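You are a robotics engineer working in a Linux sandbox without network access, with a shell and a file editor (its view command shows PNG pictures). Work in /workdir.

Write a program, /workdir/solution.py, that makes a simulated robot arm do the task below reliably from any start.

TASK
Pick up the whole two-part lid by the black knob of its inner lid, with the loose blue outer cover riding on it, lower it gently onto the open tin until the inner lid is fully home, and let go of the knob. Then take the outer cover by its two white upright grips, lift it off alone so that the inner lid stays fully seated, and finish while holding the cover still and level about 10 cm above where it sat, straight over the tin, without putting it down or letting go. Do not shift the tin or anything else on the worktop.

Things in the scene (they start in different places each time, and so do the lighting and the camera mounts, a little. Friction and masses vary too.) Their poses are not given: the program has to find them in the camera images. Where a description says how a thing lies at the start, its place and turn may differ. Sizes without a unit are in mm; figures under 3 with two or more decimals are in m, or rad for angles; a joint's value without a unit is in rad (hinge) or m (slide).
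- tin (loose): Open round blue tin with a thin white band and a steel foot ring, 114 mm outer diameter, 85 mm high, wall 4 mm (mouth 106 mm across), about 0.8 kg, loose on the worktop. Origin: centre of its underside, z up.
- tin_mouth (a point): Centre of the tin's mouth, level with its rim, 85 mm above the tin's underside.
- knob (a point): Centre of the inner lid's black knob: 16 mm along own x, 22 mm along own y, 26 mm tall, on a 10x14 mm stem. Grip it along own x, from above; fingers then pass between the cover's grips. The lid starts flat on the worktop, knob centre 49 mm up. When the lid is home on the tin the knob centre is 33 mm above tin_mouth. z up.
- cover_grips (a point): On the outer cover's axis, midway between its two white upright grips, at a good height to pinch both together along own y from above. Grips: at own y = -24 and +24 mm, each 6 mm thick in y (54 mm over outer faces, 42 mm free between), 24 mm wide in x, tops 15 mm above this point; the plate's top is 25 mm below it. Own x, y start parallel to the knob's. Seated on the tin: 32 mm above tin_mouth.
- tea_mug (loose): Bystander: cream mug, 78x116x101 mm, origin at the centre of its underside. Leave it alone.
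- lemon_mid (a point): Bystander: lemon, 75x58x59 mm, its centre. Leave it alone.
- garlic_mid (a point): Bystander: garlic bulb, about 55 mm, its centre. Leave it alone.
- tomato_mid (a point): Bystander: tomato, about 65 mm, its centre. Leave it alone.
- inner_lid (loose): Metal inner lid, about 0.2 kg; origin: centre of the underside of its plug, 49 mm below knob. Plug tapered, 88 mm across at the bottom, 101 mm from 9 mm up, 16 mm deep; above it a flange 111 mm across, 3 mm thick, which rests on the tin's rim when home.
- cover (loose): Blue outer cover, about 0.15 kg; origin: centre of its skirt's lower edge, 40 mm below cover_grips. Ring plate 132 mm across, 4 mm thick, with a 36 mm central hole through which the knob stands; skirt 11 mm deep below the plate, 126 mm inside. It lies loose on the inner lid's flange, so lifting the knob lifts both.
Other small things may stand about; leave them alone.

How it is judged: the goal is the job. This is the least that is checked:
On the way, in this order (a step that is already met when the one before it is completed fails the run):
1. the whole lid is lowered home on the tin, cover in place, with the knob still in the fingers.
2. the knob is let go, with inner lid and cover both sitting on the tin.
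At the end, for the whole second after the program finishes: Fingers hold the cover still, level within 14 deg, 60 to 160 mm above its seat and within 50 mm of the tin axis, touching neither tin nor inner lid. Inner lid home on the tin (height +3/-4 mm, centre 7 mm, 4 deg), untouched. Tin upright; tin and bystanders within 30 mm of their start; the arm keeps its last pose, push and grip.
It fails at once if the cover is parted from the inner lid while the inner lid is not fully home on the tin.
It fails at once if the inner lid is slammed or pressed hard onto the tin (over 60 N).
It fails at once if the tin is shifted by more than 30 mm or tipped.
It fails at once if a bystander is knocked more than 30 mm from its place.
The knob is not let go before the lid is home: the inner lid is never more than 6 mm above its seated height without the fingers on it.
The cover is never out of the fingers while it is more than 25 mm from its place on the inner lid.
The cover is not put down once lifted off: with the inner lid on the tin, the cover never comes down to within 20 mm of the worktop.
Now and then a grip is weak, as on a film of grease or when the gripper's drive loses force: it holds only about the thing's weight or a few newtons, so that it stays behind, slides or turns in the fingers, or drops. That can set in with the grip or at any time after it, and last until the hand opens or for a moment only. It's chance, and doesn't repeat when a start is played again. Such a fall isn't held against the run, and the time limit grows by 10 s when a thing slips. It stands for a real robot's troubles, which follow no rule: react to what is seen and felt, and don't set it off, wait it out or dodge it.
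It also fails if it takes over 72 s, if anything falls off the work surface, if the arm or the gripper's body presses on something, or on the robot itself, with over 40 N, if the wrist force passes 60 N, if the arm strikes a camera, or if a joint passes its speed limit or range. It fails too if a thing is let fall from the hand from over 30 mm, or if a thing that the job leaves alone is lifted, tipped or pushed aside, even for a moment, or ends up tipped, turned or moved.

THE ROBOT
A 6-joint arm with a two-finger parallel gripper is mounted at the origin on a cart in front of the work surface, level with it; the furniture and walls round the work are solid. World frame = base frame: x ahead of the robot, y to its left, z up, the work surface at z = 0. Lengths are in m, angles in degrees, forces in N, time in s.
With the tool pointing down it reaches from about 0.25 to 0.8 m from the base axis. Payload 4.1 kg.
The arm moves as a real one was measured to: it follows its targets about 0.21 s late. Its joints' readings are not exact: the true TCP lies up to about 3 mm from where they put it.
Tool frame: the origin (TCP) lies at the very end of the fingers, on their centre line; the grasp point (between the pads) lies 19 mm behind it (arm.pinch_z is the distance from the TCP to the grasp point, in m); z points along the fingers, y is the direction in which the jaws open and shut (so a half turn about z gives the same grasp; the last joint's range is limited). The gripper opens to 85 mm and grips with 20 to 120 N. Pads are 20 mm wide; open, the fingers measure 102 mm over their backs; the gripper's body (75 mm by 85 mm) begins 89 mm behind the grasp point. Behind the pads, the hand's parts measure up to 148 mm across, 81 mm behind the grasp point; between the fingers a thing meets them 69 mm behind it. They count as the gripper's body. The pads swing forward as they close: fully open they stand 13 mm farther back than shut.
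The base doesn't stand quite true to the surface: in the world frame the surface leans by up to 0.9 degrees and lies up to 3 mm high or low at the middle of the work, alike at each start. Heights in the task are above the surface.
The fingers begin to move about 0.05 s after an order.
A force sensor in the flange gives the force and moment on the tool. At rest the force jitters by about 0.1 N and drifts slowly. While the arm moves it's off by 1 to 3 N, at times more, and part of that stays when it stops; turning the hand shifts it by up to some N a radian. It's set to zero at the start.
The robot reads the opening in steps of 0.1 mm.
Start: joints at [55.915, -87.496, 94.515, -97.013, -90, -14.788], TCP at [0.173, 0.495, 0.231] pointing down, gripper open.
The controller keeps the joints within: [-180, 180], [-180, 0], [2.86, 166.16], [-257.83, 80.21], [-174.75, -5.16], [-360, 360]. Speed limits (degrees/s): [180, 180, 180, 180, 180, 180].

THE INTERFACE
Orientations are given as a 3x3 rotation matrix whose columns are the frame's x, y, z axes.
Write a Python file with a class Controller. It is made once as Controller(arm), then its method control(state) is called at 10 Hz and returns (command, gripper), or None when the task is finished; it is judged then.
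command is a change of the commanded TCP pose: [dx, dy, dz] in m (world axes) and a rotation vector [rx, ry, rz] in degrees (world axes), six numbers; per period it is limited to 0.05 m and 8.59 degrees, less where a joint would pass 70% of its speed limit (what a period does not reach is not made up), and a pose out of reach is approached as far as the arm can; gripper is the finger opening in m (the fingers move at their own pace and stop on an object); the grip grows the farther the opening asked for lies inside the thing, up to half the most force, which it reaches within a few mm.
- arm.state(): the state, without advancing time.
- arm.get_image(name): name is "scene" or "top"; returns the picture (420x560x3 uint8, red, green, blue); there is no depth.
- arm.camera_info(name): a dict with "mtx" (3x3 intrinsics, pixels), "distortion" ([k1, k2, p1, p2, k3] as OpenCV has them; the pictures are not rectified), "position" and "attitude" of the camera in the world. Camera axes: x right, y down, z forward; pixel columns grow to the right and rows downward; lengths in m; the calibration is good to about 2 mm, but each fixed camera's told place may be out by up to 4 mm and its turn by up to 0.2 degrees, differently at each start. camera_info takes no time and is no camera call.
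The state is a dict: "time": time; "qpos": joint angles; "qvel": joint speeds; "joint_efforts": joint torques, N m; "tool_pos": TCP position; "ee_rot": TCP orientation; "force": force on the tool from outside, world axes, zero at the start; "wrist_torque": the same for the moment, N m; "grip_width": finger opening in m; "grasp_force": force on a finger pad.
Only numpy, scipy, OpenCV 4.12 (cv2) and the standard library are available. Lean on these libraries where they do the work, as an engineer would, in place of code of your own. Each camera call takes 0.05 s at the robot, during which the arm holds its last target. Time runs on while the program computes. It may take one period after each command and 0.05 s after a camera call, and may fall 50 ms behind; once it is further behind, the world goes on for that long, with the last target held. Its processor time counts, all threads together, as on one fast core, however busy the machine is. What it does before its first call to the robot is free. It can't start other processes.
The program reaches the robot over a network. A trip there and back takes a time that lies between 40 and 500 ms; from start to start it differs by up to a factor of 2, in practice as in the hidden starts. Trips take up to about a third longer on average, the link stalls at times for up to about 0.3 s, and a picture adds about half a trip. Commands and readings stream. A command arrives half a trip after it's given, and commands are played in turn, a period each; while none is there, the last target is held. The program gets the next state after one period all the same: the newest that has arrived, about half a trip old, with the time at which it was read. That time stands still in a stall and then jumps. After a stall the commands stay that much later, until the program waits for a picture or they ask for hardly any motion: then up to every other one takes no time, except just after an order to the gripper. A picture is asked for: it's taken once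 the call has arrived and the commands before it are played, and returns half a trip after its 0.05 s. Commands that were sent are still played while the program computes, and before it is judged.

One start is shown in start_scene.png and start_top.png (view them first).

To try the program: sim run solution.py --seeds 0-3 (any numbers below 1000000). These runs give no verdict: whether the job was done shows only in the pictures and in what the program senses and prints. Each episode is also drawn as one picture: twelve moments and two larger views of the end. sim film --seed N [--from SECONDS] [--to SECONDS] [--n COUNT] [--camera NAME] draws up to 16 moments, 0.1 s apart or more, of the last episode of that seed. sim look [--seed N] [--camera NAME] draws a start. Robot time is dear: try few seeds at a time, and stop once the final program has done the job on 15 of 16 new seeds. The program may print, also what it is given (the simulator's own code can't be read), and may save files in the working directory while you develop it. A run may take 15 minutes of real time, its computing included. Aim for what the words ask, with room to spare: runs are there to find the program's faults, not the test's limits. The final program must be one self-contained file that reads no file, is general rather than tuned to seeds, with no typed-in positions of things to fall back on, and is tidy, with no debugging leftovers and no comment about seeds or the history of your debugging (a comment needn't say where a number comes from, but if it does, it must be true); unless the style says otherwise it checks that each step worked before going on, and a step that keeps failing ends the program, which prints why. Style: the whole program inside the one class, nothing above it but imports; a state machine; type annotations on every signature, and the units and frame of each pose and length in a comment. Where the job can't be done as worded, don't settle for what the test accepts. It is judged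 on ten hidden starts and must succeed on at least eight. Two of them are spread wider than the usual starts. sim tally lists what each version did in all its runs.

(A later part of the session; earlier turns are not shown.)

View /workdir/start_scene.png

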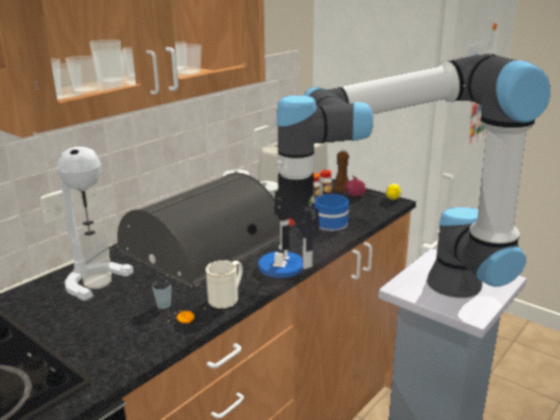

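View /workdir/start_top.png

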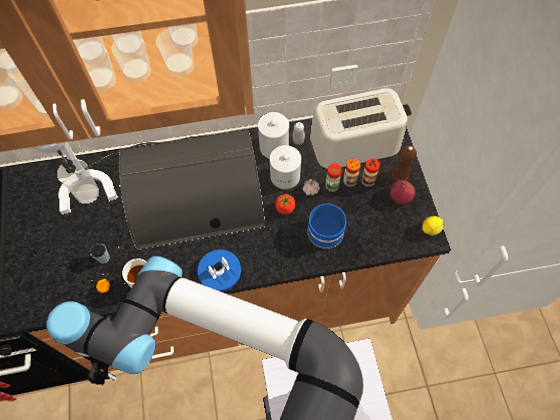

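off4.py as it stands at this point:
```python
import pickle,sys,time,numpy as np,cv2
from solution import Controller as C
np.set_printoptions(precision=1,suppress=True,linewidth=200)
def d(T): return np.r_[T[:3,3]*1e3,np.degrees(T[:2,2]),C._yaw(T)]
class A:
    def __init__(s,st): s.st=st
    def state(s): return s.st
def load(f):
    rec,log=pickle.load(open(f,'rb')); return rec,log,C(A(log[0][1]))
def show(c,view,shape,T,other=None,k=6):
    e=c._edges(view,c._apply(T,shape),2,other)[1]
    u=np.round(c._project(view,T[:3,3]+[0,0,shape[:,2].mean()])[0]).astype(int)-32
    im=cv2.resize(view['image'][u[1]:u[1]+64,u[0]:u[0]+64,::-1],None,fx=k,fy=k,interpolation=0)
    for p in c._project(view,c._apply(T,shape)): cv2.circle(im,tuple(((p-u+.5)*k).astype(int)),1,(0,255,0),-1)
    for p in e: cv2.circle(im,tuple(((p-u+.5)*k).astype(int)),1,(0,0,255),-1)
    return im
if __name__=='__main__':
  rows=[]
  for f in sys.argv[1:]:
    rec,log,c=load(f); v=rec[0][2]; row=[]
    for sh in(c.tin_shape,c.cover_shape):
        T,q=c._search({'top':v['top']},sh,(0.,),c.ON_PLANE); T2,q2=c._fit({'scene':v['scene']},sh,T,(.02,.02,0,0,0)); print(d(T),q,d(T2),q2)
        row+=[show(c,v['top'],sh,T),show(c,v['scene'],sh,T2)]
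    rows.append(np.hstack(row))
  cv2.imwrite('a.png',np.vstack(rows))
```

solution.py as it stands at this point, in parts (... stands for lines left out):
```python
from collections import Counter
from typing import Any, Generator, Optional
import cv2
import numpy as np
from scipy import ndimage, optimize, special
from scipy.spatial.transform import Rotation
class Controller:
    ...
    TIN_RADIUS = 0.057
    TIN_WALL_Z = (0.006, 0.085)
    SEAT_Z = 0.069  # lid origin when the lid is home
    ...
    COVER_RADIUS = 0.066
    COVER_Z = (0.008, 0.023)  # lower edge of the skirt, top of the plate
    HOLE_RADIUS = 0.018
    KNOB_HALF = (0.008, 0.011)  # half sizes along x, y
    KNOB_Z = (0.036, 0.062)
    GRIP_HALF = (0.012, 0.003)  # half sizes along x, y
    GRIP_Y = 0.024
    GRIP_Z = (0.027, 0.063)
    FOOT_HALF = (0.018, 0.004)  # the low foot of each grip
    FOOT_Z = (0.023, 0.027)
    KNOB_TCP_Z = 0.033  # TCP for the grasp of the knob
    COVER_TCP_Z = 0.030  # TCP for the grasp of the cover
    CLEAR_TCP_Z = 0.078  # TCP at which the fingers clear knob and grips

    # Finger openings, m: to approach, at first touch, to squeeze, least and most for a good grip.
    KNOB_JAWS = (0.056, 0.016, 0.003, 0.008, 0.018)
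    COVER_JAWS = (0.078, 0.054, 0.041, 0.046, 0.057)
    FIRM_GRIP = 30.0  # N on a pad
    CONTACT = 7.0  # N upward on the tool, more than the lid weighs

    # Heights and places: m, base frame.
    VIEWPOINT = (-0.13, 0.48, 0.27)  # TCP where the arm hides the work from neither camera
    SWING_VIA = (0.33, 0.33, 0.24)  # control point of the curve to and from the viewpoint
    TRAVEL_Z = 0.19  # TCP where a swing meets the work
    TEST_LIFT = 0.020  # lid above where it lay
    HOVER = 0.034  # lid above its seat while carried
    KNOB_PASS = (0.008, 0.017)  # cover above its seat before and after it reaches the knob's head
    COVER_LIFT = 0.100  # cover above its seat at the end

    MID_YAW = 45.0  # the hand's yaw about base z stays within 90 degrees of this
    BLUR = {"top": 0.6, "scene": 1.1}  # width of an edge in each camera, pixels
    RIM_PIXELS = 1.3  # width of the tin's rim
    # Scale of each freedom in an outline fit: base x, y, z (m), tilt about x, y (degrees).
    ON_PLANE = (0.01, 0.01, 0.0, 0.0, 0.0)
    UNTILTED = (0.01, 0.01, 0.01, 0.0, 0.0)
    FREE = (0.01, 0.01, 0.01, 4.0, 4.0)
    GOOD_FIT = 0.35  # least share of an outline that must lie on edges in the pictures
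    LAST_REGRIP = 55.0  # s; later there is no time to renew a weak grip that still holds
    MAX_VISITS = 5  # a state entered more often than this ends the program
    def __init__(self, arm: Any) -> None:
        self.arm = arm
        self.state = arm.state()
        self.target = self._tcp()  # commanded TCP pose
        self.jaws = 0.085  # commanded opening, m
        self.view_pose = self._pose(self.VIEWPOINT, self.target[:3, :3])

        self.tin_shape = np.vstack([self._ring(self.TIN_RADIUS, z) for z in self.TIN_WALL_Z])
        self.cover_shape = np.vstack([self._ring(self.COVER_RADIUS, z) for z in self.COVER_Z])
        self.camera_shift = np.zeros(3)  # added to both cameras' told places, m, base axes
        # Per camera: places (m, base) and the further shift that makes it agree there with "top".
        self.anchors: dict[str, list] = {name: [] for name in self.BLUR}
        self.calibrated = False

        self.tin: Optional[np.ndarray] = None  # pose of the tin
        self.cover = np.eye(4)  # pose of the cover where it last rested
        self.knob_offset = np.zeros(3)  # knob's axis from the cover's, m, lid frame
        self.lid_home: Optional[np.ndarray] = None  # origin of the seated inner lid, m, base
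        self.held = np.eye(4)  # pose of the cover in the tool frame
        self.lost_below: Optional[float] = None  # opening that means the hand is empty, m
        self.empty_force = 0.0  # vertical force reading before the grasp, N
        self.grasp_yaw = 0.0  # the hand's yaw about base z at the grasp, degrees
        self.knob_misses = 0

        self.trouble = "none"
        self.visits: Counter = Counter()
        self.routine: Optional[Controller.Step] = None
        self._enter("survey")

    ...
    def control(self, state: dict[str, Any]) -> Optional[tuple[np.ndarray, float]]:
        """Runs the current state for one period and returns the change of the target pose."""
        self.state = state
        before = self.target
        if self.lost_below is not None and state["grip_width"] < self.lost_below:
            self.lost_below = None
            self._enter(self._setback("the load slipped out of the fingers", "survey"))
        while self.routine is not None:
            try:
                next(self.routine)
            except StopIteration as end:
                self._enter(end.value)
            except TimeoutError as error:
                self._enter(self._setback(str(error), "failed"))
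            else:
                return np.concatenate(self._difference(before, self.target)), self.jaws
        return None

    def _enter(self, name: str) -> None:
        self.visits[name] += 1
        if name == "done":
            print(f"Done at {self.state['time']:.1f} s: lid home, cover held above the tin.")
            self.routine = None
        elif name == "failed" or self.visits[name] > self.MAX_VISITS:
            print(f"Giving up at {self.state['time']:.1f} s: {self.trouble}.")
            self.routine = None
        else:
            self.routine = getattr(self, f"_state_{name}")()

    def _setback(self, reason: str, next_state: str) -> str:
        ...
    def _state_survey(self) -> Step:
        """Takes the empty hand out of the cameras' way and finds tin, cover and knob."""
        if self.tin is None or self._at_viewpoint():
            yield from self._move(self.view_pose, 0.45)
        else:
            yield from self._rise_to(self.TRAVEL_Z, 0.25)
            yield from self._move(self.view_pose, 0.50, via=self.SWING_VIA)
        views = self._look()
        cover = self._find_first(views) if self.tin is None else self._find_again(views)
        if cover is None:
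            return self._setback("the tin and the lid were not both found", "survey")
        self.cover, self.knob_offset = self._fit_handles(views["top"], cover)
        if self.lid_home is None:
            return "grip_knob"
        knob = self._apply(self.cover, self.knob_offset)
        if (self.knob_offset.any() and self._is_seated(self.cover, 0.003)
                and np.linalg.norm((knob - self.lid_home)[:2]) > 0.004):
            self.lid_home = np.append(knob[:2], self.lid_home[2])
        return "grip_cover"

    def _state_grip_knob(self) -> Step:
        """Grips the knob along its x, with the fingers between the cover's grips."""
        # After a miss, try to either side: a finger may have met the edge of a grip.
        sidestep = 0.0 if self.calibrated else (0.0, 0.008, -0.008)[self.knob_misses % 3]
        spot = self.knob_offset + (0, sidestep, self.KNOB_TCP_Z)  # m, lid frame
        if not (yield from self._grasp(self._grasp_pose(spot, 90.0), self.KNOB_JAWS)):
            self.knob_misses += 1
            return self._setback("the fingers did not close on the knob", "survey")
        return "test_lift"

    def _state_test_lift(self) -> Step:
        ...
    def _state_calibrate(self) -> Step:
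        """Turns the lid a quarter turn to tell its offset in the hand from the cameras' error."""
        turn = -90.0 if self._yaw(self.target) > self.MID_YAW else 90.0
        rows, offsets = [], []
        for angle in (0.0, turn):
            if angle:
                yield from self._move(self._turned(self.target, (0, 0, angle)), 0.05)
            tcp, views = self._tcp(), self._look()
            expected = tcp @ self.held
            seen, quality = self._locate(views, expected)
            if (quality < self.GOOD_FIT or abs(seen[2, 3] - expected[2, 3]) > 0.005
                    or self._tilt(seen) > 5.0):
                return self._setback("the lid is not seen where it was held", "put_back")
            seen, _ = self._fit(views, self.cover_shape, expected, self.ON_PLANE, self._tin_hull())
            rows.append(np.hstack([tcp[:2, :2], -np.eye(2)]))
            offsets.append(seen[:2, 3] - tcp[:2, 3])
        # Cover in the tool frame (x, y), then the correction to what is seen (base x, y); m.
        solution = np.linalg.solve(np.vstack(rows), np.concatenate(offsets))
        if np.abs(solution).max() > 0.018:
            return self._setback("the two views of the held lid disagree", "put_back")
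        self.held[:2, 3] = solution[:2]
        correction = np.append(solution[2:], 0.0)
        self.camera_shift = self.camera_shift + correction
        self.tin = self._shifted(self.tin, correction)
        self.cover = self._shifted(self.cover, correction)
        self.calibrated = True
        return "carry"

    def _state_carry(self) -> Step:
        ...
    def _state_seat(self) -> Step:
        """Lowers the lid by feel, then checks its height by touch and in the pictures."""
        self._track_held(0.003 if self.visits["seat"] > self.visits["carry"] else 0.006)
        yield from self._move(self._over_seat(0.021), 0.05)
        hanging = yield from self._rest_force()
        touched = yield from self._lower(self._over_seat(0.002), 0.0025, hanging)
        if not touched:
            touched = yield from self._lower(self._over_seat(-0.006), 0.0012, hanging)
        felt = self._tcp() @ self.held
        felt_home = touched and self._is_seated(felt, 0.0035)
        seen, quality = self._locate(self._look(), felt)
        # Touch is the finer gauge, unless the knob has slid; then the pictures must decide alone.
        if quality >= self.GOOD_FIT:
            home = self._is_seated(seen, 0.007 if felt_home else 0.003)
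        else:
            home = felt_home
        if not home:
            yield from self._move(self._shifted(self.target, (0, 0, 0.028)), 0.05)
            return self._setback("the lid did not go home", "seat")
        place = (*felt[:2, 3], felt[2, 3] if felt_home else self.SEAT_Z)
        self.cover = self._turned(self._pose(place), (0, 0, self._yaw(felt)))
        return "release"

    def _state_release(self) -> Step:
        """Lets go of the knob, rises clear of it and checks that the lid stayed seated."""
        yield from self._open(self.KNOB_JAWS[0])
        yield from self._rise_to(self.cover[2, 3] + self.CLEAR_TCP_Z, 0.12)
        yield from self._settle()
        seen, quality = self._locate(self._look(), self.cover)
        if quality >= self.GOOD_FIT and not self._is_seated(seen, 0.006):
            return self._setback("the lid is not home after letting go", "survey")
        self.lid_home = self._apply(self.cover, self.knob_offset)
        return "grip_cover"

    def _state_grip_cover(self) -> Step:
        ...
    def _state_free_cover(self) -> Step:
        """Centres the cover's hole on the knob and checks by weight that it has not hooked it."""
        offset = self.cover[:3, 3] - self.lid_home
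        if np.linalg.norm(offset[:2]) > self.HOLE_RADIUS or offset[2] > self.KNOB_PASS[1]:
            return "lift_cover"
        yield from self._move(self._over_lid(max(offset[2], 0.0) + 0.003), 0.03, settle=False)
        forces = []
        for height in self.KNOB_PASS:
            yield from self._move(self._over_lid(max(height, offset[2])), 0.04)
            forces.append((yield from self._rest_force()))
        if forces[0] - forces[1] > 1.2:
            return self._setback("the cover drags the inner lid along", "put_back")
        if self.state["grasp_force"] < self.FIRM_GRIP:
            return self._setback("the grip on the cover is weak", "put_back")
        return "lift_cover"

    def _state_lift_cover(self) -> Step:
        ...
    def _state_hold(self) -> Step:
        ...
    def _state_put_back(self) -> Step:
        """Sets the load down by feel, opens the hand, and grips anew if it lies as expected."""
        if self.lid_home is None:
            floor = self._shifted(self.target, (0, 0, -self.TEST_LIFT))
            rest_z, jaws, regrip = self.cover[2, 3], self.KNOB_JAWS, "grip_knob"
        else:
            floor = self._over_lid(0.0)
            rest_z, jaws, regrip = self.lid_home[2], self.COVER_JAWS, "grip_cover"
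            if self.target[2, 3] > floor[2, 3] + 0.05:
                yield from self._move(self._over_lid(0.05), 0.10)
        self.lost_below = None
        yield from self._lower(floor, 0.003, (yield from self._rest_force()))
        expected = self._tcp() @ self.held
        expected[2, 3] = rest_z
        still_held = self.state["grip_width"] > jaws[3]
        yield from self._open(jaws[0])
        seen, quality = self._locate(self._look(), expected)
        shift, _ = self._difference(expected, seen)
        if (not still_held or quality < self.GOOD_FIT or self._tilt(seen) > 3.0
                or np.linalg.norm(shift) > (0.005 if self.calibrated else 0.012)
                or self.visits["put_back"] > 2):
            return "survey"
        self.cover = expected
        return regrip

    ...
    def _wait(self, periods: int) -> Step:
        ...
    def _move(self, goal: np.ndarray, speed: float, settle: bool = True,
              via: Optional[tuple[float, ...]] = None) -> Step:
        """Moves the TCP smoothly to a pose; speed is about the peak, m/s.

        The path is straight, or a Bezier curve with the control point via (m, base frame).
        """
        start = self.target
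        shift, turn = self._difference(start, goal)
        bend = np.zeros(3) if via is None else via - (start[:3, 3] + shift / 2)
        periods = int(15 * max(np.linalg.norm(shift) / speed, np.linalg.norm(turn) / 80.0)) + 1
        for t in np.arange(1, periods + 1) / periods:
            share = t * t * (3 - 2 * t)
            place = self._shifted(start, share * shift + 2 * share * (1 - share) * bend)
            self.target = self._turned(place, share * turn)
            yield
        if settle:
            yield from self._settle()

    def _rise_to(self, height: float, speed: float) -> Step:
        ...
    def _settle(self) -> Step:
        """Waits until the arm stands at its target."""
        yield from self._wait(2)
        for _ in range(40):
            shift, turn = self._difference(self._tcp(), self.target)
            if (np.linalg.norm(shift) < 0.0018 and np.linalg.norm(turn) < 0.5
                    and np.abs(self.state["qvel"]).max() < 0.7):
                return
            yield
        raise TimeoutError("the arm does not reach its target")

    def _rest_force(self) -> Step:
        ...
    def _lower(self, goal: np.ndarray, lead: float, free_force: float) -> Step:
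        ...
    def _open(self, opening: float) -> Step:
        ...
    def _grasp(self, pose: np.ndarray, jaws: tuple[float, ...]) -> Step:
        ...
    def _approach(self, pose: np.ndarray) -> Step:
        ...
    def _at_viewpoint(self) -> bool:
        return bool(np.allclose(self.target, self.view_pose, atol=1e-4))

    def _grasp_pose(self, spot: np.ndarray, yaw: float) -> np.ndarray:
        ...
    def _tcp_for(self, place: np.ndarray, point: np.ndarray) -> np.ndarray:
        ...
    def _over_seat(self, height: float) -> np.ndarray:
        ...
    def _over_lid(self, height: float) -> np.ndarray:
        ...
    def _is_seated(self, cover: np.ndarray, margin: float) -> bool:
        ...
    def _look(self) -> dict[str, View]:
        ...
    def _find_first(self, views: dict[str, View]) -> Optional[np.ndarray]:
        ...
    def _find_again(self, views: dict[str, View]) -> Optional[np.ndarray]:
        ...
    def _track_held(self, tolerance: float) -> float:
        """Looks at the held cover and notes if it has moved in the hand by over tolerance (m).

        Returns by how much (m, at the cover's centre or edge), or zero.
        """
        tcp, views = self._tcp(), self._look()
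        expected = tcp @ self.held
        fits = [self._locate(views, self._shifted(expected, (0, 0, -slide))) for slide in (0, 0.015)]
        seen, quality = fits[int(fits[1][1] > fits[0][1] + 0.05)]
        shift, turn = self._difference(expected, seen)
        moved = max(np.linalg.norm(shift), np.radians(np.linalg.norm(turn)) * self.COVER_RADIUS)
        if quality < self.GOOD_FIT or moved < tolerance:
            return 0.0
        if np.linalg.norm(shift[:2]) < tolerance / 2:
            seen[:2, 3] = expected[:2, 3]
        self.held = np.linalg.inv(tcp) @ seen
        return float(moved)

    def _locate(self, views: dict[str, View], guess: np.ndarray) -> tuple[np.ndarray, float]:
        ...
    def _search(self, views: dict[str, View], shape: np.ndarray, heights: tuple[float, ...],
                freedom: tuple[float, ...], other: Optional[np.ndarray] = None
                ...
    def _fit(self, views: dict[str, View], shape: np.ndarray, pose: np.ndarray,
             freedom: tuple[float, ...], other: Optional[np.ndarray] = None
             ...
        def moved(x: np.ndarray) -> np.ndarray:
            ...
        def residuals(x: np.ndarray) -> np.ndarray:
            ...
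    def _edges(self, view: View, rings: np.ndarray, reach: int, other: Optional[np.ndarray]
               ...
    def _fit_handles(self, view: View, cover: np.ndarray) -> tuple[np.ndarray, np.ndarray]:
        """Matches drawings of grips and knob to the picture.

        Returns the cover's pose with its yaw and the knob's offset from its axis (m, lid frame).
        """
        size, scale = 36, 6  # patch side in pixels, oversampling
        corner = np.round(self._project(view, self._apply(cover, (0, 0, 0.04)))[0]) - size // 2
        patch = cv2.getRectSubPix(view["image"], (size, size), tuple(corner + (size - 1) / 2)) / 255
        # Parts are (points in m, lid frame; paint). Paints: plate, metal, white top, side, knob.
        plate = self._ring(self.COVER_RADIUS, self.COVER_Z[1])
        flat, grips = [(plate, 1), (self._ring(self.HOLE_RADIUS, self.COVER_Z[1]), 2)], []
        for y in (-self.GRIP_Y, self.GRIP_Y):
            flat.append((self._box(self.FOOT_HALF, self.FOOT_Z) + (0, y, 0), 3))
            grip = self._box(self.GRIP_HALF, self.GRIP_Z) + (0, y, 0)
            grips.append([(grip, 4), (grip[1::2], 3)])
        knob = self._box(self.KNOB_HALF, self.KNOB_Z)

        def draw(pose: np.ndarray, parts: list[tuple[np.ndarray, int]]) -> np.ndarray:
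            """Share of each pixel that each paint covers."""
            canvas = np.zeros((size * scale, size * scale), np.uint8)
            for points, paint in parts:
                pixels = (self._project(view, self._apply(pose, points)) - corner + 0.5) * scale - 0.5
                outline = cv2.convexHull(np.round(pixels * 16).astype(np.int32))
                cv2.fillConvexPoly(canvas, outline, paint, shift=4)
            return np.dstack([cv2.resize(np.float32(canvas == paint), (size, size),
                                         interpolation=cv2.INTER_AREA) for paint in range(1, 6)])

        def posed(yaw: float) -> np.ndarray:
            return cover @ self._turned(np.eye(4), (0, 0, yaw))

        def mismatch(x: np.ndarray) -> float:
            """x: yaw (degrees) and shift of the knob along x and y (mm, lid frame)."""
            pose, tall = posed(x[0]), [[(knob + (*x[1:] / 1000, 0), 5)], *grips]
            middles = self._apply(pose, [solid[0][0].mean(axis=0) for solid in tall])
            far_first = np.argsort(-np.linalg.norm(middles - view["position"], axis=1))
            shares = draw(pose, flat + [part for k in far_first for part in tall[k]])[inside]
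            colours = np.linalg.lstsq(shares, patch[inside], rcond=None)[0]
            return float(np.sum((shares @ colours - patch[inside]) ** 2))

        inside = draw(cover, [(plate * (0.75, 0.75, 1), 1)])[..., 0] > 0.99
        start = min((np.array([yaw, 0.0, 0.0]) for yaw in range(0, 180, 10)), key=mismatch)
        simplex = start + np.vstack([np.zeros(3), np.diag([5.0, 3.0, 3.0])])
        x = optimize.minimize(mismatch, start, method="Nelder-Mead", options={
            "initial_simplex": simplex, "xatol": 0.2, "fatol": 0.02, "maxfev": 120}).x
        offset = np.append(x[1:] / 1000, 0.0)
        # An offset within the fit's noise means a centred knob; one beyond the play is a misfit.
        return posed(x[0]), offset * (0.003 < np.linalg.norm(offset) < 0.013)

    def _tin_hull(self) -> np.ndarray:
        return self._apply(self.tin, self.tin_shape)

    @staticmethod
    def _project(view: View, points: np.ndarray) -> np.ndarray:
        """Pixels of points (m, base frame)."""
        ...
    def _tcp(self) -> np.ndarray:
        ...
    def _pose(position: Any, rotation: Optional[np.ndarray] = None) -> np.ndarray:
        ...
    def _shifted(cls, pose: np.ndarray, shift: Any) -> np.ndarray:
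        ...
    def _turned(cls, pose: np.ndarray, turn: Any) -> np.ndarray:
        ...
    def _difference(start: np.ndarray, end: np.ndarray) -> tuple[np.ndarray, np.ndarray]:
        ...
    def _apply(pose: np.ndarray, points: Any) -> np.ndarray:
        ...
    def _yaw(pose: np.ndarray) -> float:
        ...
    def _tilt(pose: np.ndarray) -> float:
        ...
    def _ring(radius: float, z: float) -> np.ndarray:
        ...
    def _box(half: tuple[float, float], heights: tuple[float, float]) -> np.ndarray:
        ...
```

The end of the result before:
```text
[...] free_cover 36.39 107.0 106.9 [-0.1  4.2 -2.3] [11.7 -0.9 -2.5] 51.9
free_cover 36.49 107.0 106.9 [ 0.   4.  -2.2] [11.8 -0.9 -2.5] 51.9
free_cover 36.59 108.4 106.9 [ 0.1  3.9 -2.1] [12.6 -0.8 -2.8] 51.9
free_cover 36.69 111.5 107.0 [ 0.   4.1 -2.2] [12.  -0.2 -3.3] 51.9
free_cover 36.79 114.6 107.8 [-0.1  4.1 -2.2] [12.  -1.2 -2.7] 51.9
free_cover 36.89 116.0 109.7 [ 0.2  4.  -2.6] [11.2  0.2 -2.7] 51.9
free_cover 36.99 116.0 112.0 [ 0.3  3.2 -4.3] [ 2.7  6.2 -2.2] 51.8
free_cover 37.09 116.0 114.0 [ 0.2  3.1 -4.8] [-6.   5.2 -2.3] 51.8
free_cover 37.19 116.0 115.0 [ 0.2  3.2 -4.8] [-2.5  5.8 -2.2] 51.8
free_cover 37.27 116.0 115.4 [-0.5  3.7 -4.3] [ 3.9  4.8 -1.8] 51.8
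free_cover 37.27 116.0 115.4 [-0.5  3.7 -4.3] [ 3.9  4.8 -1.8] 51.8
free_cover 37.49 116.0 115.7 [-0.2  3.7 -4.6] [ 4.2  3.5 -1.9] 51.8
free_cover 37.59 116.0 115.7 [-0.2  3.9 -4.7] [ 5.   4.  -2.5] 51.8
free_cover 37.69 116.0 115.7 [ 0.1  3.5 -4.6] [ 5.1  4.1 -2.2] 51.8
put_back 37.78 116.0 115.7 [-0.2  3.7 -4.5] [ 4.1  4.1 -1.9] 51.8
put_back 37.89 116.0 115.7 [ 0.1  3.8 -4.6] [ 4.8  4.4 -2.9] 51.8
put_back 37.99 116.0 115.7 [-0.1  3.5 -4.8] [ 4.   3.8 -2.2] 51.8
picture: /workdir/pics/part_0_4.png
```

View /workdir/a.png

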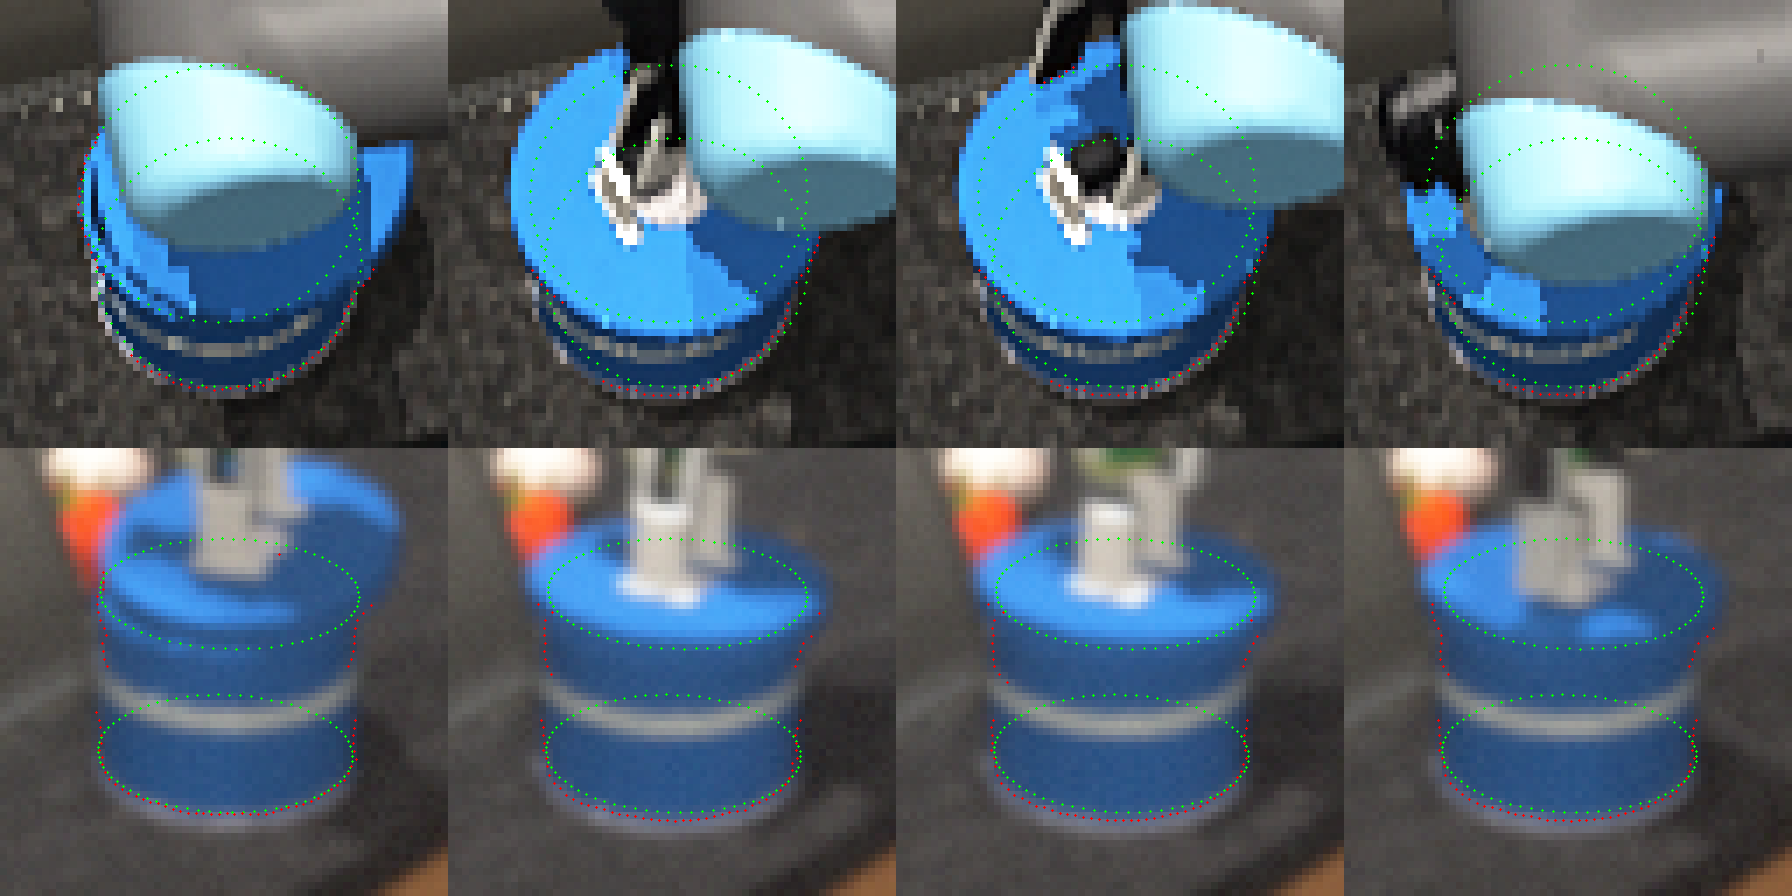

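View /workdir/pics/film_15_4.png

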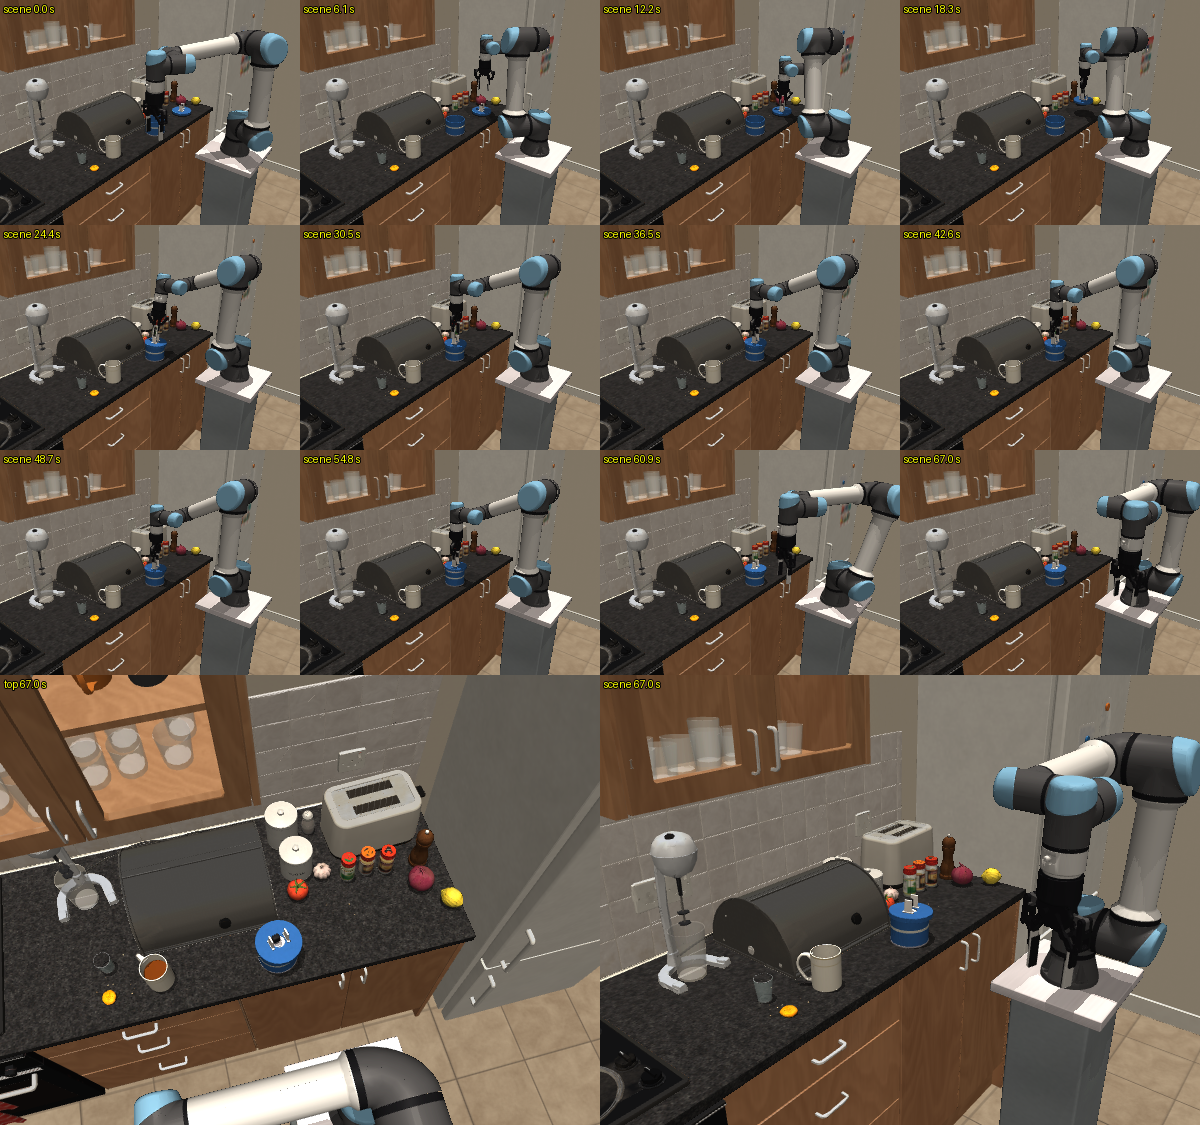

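```bash
cd /workdir; python - <<'E'
s=open('solution.py').read()
def rep(a,b):
    global s
    assert s.count(a)==1,a
    s=s.replace(a,b)
def between(a,b,new):
    global s
    i=s.index(a); j=s.index(b,i); s=s[:i]+new+s[j:]
rep("(0.008, 0.017)","(0.008, 0.0155)")
rep("HOVER = 0.034","HOVER = 0.042")
rep("    CONTACT = 7.0  # N upward on the tool, more than the lid weighs\n","    CONTACT = 7.0  # N upward on the tool, more than the lid weighs\n    BLOCKED = 30.0  # N upward on the tool that stops a move\n")
rep("        self.knob_misses = 0\n","        self.knob_misses = 0\n        self.disturbed = False  # the cover may have moved on the inner lid since the last survey\n")
rep('''        self.routine: Optional[Controller.Step] = None
''','''        self.phase = "survey"
        self.routine: Optional[Controller.Step] = None
''')
rep('''            except TimeoutError as error:
                self._enter(self._setback(str(error), "failed"))
''','''            except TimeoutError as error:
                self.target = self._tcp()  # stop pushing, and start the state again from here
                self._enter(self._setback(str(error), self.phase))
''')
rep('''        self.visits[name] += 1
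''','''        self.phase = name
        self.visits[name] += 1
''')
rep('elif name == "failed" or self.visits','elif self.visits')
rep("self._move(self.view_pose, 0.50, via","self._move(self.view_pose, 0.45, via")
between("        self.cover, self.knob_offset = self._fit_handles","    def _state_grip_knob",'''        self.cover, self.knob_offset = self._fit_handles(views["top"], cover)
        self.disturbed = False
        if self.lid_home is None:
            if np.linalg.norm(self.knob_offset) < 0.003:  # within the fit's noise
                self.knob_offset = np.zeros(3)
            return "grip_knob"
        if self._is_seated(self.cover, 0.003):
            knob = self._apply(self.cover, self.knob_offset)
            self.lid_home[:2] = (knob[:2] + self.tin[:2, 3]) / 2
        return "grip_cover"

''')
between("        # An offset within the fit's noise means","    def _tin_hull",'''        return posed(x[0]), offset * (np.linalg.norm(offset) < 0.013)  # more cannot be

''')
rep('''        self.lid_home = self._apply(self.cover, self.knob_offset)
        return "grip_cover"''','''        self.lid_home = self._apply(self.cover, self.knob_offset)
        return "survey" if self.disturbed else "grip_cover"''')
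rep('''        if forces[0] - forces[1] > 1.2:
''','''        if forces[0] - forces[1] > 1.2:
            self.disturbed = True
''')
rep("(not still_held or quality","(self.disturbed or not still_held or quality")
rep(" < self.GOOD_FIT or self._tilt(seen) > 3.0\n                or np"," < self.GOOD_FIT\n                or self._tilt(seen) > 3.0 or np")
rep("(0.005 if self.calibrated else 0.012)\n                or self.visits[\"put_back\"] > 2):","(0.005 if self.calibrated else 0.012)):")
rep('''        self.held = np.linalg.inv(tcp) @ seen
''','''        self.held = np.linalg.inv(tcp) @ seen
        self.disturbed = True
''')
rep('''            yield from self._move(self._shifted(self.target, (0, 0, 0.028)), 0.05)
''','''            self.disturbed = True
            yield from self._move(self._shifted(self.target, (0, 0, 0.028)), 0.05)
''')
rep("speed is about the peak","speed is the peak")
between("        periods = int(15 * max(","        if settle:",'''
        def path(steps: int) -> tuple[np.ndarray, np.ndarray]:
            """Shifts (m) and turns (degrees) from the start at even times."""
            t = np.linspace(0, 1, steps + 1)[:, None]
            share = t * t * (3 - 2 * t)
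            return share * shift + 2 * share * (1 - share) * bend, share * turn

        rates = [np.linalg.norm(np.diff(part, axis=0), axis=1).max() * 50 for part in path(50)]
        duration = max(rates[0] / speed, rates[1] / self.TURN_SPEED)
        shifts, turns = path(int(duration / self.PERIOD) + 1)
        for step_shift, step_turn in zip(shifts[1:], turns[1:]):
            self.target = self._turned(self._shifted(start, step_shift), step_turn)
            yield
            if shift[2] < 0 and self.state["force"][2] > self.BLOCKED:
                raise TimeoutError("the hand is blocked")
''')
rep("    MID_YAW =","    PERIOD = 0.1  # s\n    TURN_SPEED = 80.0  # degrees/s\n    MID_YAW =")
rep('''        for _ in range(40):
            shift''','''        for _ in range(20):
            shift''')
rep('''                return
            yield
        raise TimeoutError("the arm does not reach''','''                return
            if self.state["force"][2] > self.BLOCKED:
                break
            yield
        raise TimeoutError("the arm does not reach''')
rep("np.allclose(self.target, self.view_pose, atol=1e-4)","np.linalg.norm(self.target[:3, 3] - self.VIEWPOINT) < 0.1")
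s=s.replace("TimeoutError","RuntimeError")
open('solution.py','w').write(s)
E
python - <<'E'
exec(open('off4.py').read().split("if __name__")[0])
import glob
for f in glob.glob('data/r*'):
    rec,log,c=load(f)
    for s,st,v,tin,held in rec:
        if s=='release' or (s=='survey' and tin is not None):
            c.tin=tin; T,q=c._locate(v,c._shifted(tin,(0,0,.069))); t2,q2=c._fit(v,c.tin_shape,tin,c.ON_PLANE,c._apply(T,c.cover_shape)); print(f,s,(d(T)-d(tin))[:3],'%.2f'%q,(d(t2)-d(tin))[:2],'%.2f'%q2)
E
(cat solution.py wrap.txt; echo "INJECT={133073:('carry',2.7,9,.03),131616:('carry',3.0,3,.03),157437:('lift_cover',1.3,4,.065),148780:('seat',0.1,3,.03)}") > dev.py; sim run dev.py --seeds 3-6
```

```text
data/r131616.pkl release [ 1.7 -0.7 67.2] 0.55 [-2.   6.6] 0.66
data/r133073.pkl survey [-10.6   2.2  62.5] 0.47 [-0.1 -0. ] 0.85
data/r133073.pkl release [ 6.6 -1.9 70.1] 0.54 [-0.2  0.7] 0.66
data/r148493.pkl release [ 0.7  0.8 68.1] 0.53 [-0. -0.] 0.64
data/r157437.pkl release [ 2.1 -1.  68.1] 0.54 [-0.3  0.2] 0.71
seed 3: stopped at 72.00 s: out of time (72.0 s, 1.38 s of it while the program computed)
  peaks (forces smoothed over 0.04 s; joint_speed as a share of its limit): {'wrist_N': 9.73, 'joint_speed': 0.43}
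  printed:
    >survey 0.0 w85.4 g0 
    >grip_knob 1.7 w85.0 g0 (array([439. , 131. ,   0. ,   0. ,   0. , 133.7]), array([ 510. , -118.3]), array([0., 0., 0.]))
    >test_lift 11.5 w13.3 g59 
    >calibrate 13.0 w13.2 g59 
           [ 0.9 -1.4 -0.8] 0.62 | [ 0.9 -1.7 -0.4 -0.1  0.9] 0.63 | [ 1.1 -2.5 -0.9] 0.64 | [ 1.4 -2.8 -0.4 -0.8  1.1] 0.68
    >carry 15.7 w13.2 g59 (array([-0.2, -0.8, 33. ]), array([0.4, 2.7, 0. ]), np.float64(4.3))
    INJECT carry 2.7
    >seat 19.3 w30.0 g0 
    20.0 s: the load slipped out of the fingers; next: survey
           [0. 0. 0.] 0.00 | [0. 0. 0. 0. 0.] 0.00 | [-1.8 14.  -1.8] 0.31 | [ -2.8  18.5  -9.6   3.1 -11.2] 0.54
    >survey 20.0 w3.7 g0 
    >grip_knob 23.8 w3.0 g0 (array([506.4, -98.2,  86.1,   2.9, -11.4, 144.2]), array([ 508.8, -116.8]), array([-1. ,  8.4,  0. ]))
    >test_lift 33.2 w13.3 g57 
    34.6 s: the knob slid in the fingers; next: put_back
           [ -0.4  -4.4 -18.4] 0.48 | [ -3.3  -1.6 -12.3  -0.9  -5.2] 0.71 | [-0.4 -4.5 -3.5] 0.48 | [-3.3 -1.6  2.7 -1.  -5.1] 0.72
    >put_back 34.6 w12.3 g59 
           [-7.8  3.9 -0.6] 0.65 | [-7.1  2.9 -2.2 -0.1  2.6] 0.69
    >survey 38.9 w54.5 g0 
    >grip_knob 43.2 w56.0 g0 (array([ 499.6, -100.7,   83.3,    2.6,   -6.2,  146.1]), array([ 503.6, -113.9]), array([-0.3,  8.6,  0. ]))
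    >test_lift 52.5 w12.1 g61 
    53.9 s: the knob slid in the fingers; next: put_back
           [-6.2 -7.9 -4.2] 0.34 | [-5.2 -2.9 -9.8 -5.7 -9.6] 0.63 | [  2.2 -10.7  -9. ] 0.37 | [-5.2 -3.   5.3 -5.6 -9.6] 0.62
    >put_back 53.9 w12.1 g60 
           [-0.8 -3.5 -4.7] 0.44 | [-1.1 -5.1 -8.6  2.8  7.4] 0.62
    >survey 58.2 w54.3 g0 
    >grip_knob 62.3 w56.0 g0 (array([ 493.7, -108.7,   75.4,   -0.3,   -8.7,  145.8]), array([ 497.7, -109.5]), array([ 1.9, -5.7,  0. ]))
    >test_lift 71.8 w12.8 g61 
seed 4: ran (53.1 s, 0.96 s of it while the program computed)
  peaks (forces smoothed over 0.04 s; joint_speed as a share of its limit): {'wrist_N': 14.41, 'joint_speed': 0.53}
  printed:
    >survey 0.0 w85.4 g0 
    >grip_knob 1.7 w85.0 g0 (array([ 484.9, -243.2,    0. ,    0. ,    0. ,   18.1]), array([460.4,  94.4]), array([0., 0., 0.]))
    >test_lift 12.3 w13.2 g59 
    >calibrate 13.8 w13.1 g59 
           [-2.3 -1.6 -1.1] 0.65 | [-2.2 -1.9 -0.9 -0.1  0.6] 0.65 | [-8.4  1.5 -0.8] 0.65 | [-8.2  1.3 -0.7 -0.5  0.2] 0.65
    >carry 16.4 w13.1 g59 (array([-4.6,  0.2, 33. ]), array([ 7.7, -1.3,  0. ]), np.float64(4.8))
    INJECT carry 3.0
    >seat 20.4 w8.9 g58 
    25.5 s: the lid did not go home; next: seat
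           [-10.  -19.2  -2.9] 0.27 | [ -8.2 -28.3 -20.8   2.2  18.3] 0.56 | [-16.2  -8.4   0.4] 0.24 | [-17.2 -15.4   0.8   2.9  18. ] 0.45 | [ 4.1 -2.  -2.6] 0.48 | [ 4.  -1.7 -1.9 -5.  -1. ] 0.54
    >seat 25.5 w8.6 g58 
           [ 3.3 -1.6 -3.4] 0.49 | [ 1.8 -0.7 -0.8 -2.3 -3.1] 0.54 | [ 3.3 -1.6 11.6] 0.48 | [ 2.  -0.7 14.1 -2.5 -3. ] 0.54 | [-1.6 -1.   3.8] 0.54 | [-1.  -1.3  2.7 -2.9  0.8] 0.59
    >release 31.8 w8.5 g61 (array([ 0.1,  0.4, 67.8,  0. ,  0. , 17.6]), np.float64(8.913622270513427))
           [-1.2 -1.1  3.1] 0.51 | [-1.  -1.   2.6 -3.3 -0.2] 0.59
    >survey 33.3 w56.0 g0 
    >grip_cover 37.0 w56.0 g0 [462.8  90.4  72.4  -3.1  -0.3   0.4]
    >free_cover 46.6 w51.6 g62 
    >lift_cover 49.0 w51.5 g63 -1.8977943515177464
    >hold 50.7 w51.5 g63 
           [ 2.7 -2.1 -2.6] 0.56 | [ 2.5 -1.6 -2.8  0.1 -1.3] 0.57 | [ 2.7 -2.1 12.4] 0.56 | [ 2.6 -1.7 12.1  0.1 -1.3] 0.57
    >done 51.7 w51.5 g63 
    Done at 51.7 s: lid home, cover held above the tin.
    file 131616
seed 5: ran (60.21 s, 0.84 s of it while the program computed)
  peaks (forces smoothed over 0.04 s; joint_speed as a share of its limit): {'wrist_N': 16.09, 'joint_speed': 0.43}
  printed:
    >survey 0.0 w85.4 g0 
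    >grip_knob 1.7 w85.0 g0 (array([ 540.6, -235.8,    0. ,    0. ,    0. ,   69.1]), array([443.9, 161.8]), array([0., 0., 0.]))
    >test_lift 12.3 w13.2 g59 
    >calibrate 13.7 w13.2 g59 
           [1.  1.5 0. ] 0.58 | [ 1.3  0.8  0.7 -0.7  1.4] 0.62 | [ 1.3  3.7 -0.7] 0.52 | [ 1.3  2.9  0.8 -1.   2.1] 0.64
    >carry 16.4 w13.2 g59 (array([ 1.7,  0.6, 33. ]), array([ 3.7, -0.1,  0. ]), np.float64(4.0))
    >seat 20.8 w13.2 g59 
           [ 1.4 -1.2 -2.5] 0.49 | [ 1.1 -1.  -1.8  1.8 -0.5] 0.53 | [ 1.3 -1.1 12.5] 0.49 | [ 1.1 -1.  13.2  1.8 -0.5] 0.53 | [ 1.4 -1.3 -1.9] 0.50 | [ 1.  -1.1 -0.9  1.  -0.9] 0.49
    >release 26.4 w13.2 g60 (array([ 0.5,  0. , 70.1,  0. ,  0. , 69.1]), np.float64(8.217310612979352))
           [ 1.8 -1.1 -2. ] 0.56 | [ 1.4 -0.9 -1.1  0.8 -0.8] 0.57
    >grip_cover 28.1 w56.0 g0 [444.8 159.2  70.1   0.    0.   69.1]
    >free_cover 35.7 w51.6 g60 
    >lift_cover 38.0 w51.5 g63 -3.0173200193054117
    INJECT lift_cover 1.3
    >hold 39.8 w65.0 g0 
    40.2 s: the load slipped out of the fingers; next: survey
    >survey 40.2 w41.0 g0 
    >grip_cover 43.3 w41.0 g0 [443.3 159.1  72.6   3.5  -2.8  69.5]
    >free_cover 52.4 w51.8 g60 
    >lift_cover 54.6 w51.5 g62 -1.5786057707510879
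    >hold 56.4 w51.5 g62 
    56.8 s: the cover moved in the fingers; next: lift_cover
           [ 4.4 -1.7 -6. ] 0.43 | [ 4.8 -2.3 -5.4 -2.4  1.9] 0.57 | [ 4.3 -1.8  9. ] 0.43 | [ 4.8 -2.4  9.6 -2.3  2. ] 0.57
    >lift_cover 56.8 w51.5 g62 -1.6071904498564362
    >hold 57.9 w51.5 g62 
           [ 0.2 -0.  -0. ] 0.43 | [ 0.7 -0.6  0.7 -2.6  1.9] 0.56 | [ 0.2 -0.  15. ] 0.43 | [ 0.6 -0.6 15.4 -2.3  2. ] 0.56
    >done 58.9 w51.5 g62 
    Done at 58.9 s: lid home, cover held above the tin.
    file 157437
seed 6: stopped at 23.02 s: the force at the wrist passed 60 N (23.02 s, 0.43 s of it while the program computed)
  peaks (forces smoothed over 0.04 s; joint_speed as a share of its limit): {'wrist_N': 61.24, 'joint_speed': 0.53}
  printed:
    >survey 0.0 w85.4 g0 
    >grip_knob 1.7 w85.0 g0 (array([495.8, 163.6,   0. ,   0. ,   0. , 154.9]), array([546.4, -86.8]), array([0., 0., 0.]))
    12.1 s: the grip feels weak; closing again
    >test_lift 13.9 w13.2 g59 
    >calibrate 15.4 w13.2 g59 
           [ 0.2 -0.6 -0.7] 0.64 | [ 0.2 -0.8 -0.7  0.1  0.5] 0.64 | [ 2.1  3.3 -0.7] 0.67 | [ 2.2  3.3 -0.7 -0.1 -0.1] 0.66
    >carry 18.2 w13.2 g59 (array([-2.1, -2.2, 33. ]), array([-1.6, -0. ,  0. ]), np.float64(4.9))
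    >seat 21.9 w13.2 g59 
    INJECT seat 0.1
seed 3 drawn, picture: /workdir/pics/film_19_3.png
seed 4 drawn, picture: /workdir/pics/film_19_4.png
seed 5 drawn, picture: /workdir/pics/film_19_5.png
seed 6 drawn, picture: /workdir/pics/film_19_6.png
4 run
```

```bash
cd /workdir; python - <<'E'
from off4 import *
rows=[]
for f in ('131616','157437'):
    rec,log,c=load(f'data/r{f}.pkl')
    for s,st,v,tin,held in rec[1:]:
        if s=='survey':
            c.tin=tin
            T,q=c._search(v,c.cover_shape,(0.,.069,.089),c.FREE,c._tin_hull()); print(d(T),q)
            for fr in(c.UNTILTED,c.ON_PLANE):
                T2,q=c._fit(v,c.cover_shape,c._pose((*T[:2,3],.069)),fr,c._tin_hull()); print('  ',d(T2),q)
            rows.append(np.vstack([show(c,v[k],c.cover_shape,T,c._tin_hull(),7) for k in v]))
    s,st,v,tin,held=rec[-1]
    rows.append(np.vstack([show(c,v[k],c.cover_shape,c._shifted(tin,(0,0,.069)),c._tin_hull(),7) for k in v]))
cv2.imwrite('a.png',np.hstack(rows))
E
sim film --seed 3 --from 19 --to 39 --n 12
```

View /workdir/a.png

```text
[463.   90.3  71.9  -3.4   0.4   0. ] 0.8303030303030303
   [462.9  90.3  72.5   0.    0.    0. ] 0.7852760736196319
   [464.2  89.9  69.    0.    0.    0. ] 0.6748466257668712
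[443.3 159.1  72.6   3.5  -2.8   0.1] 0.845679012345679
   [444.3 158.4  69.1   0.    0.    0. ] 0.8109756097560976
   [444.3 158.4  69.    0.    0.    0. ] 0.8109756097560976
picture: /workdir/pics/part_1_3.png
```

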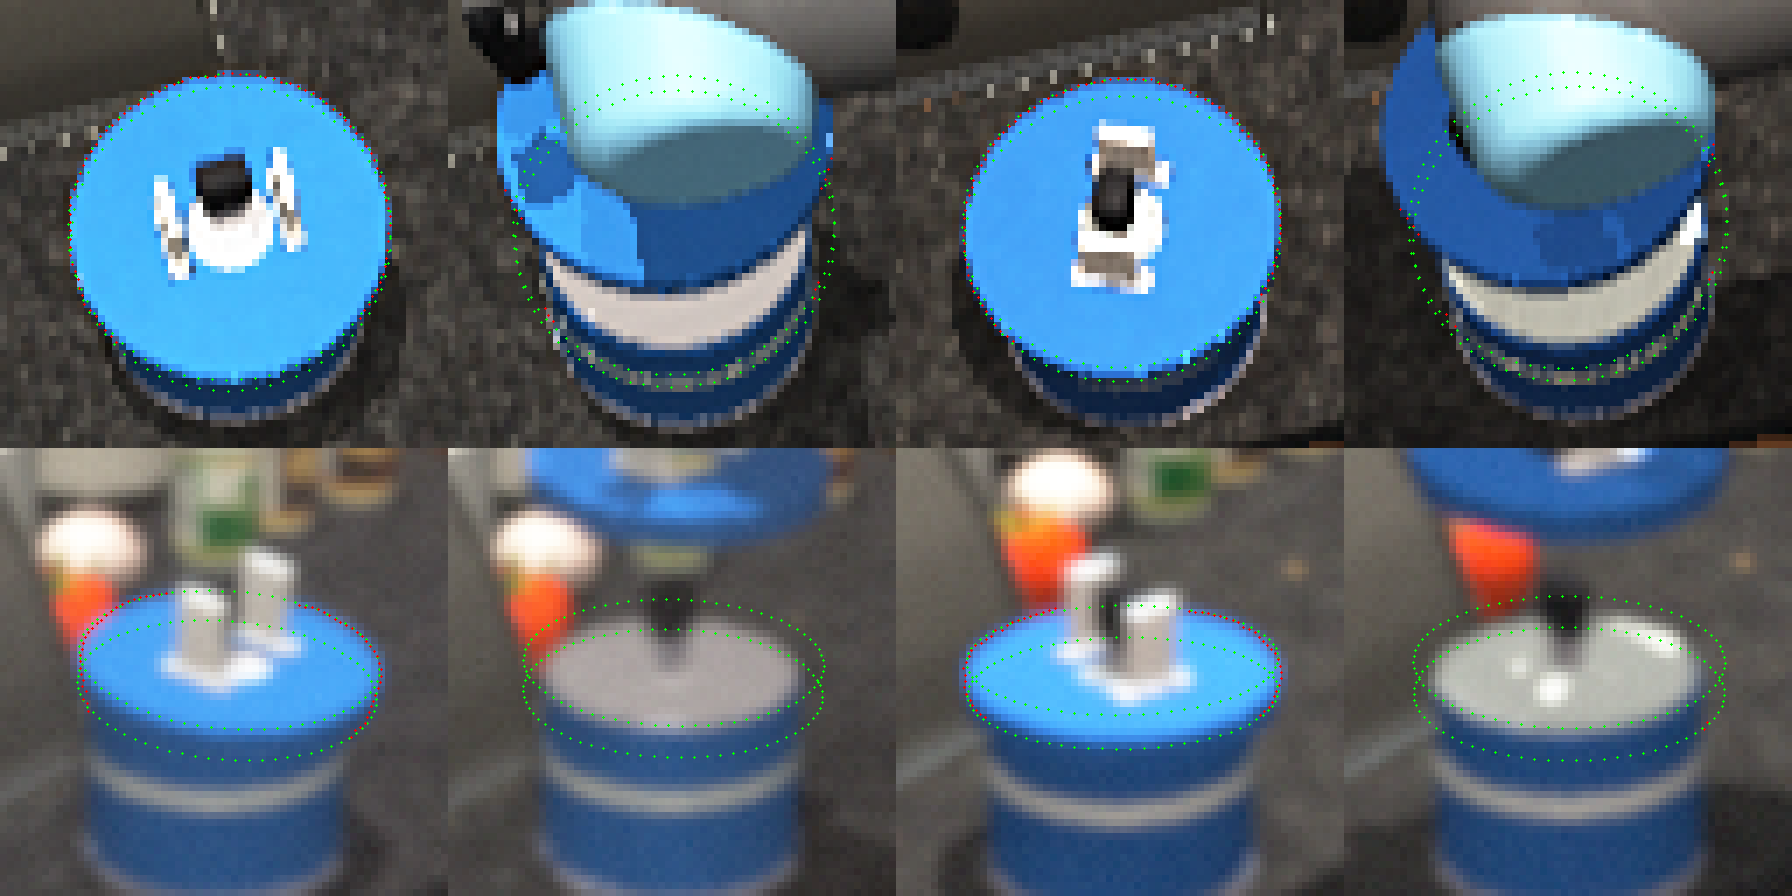

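View /workdir/pics/part_1_3.png

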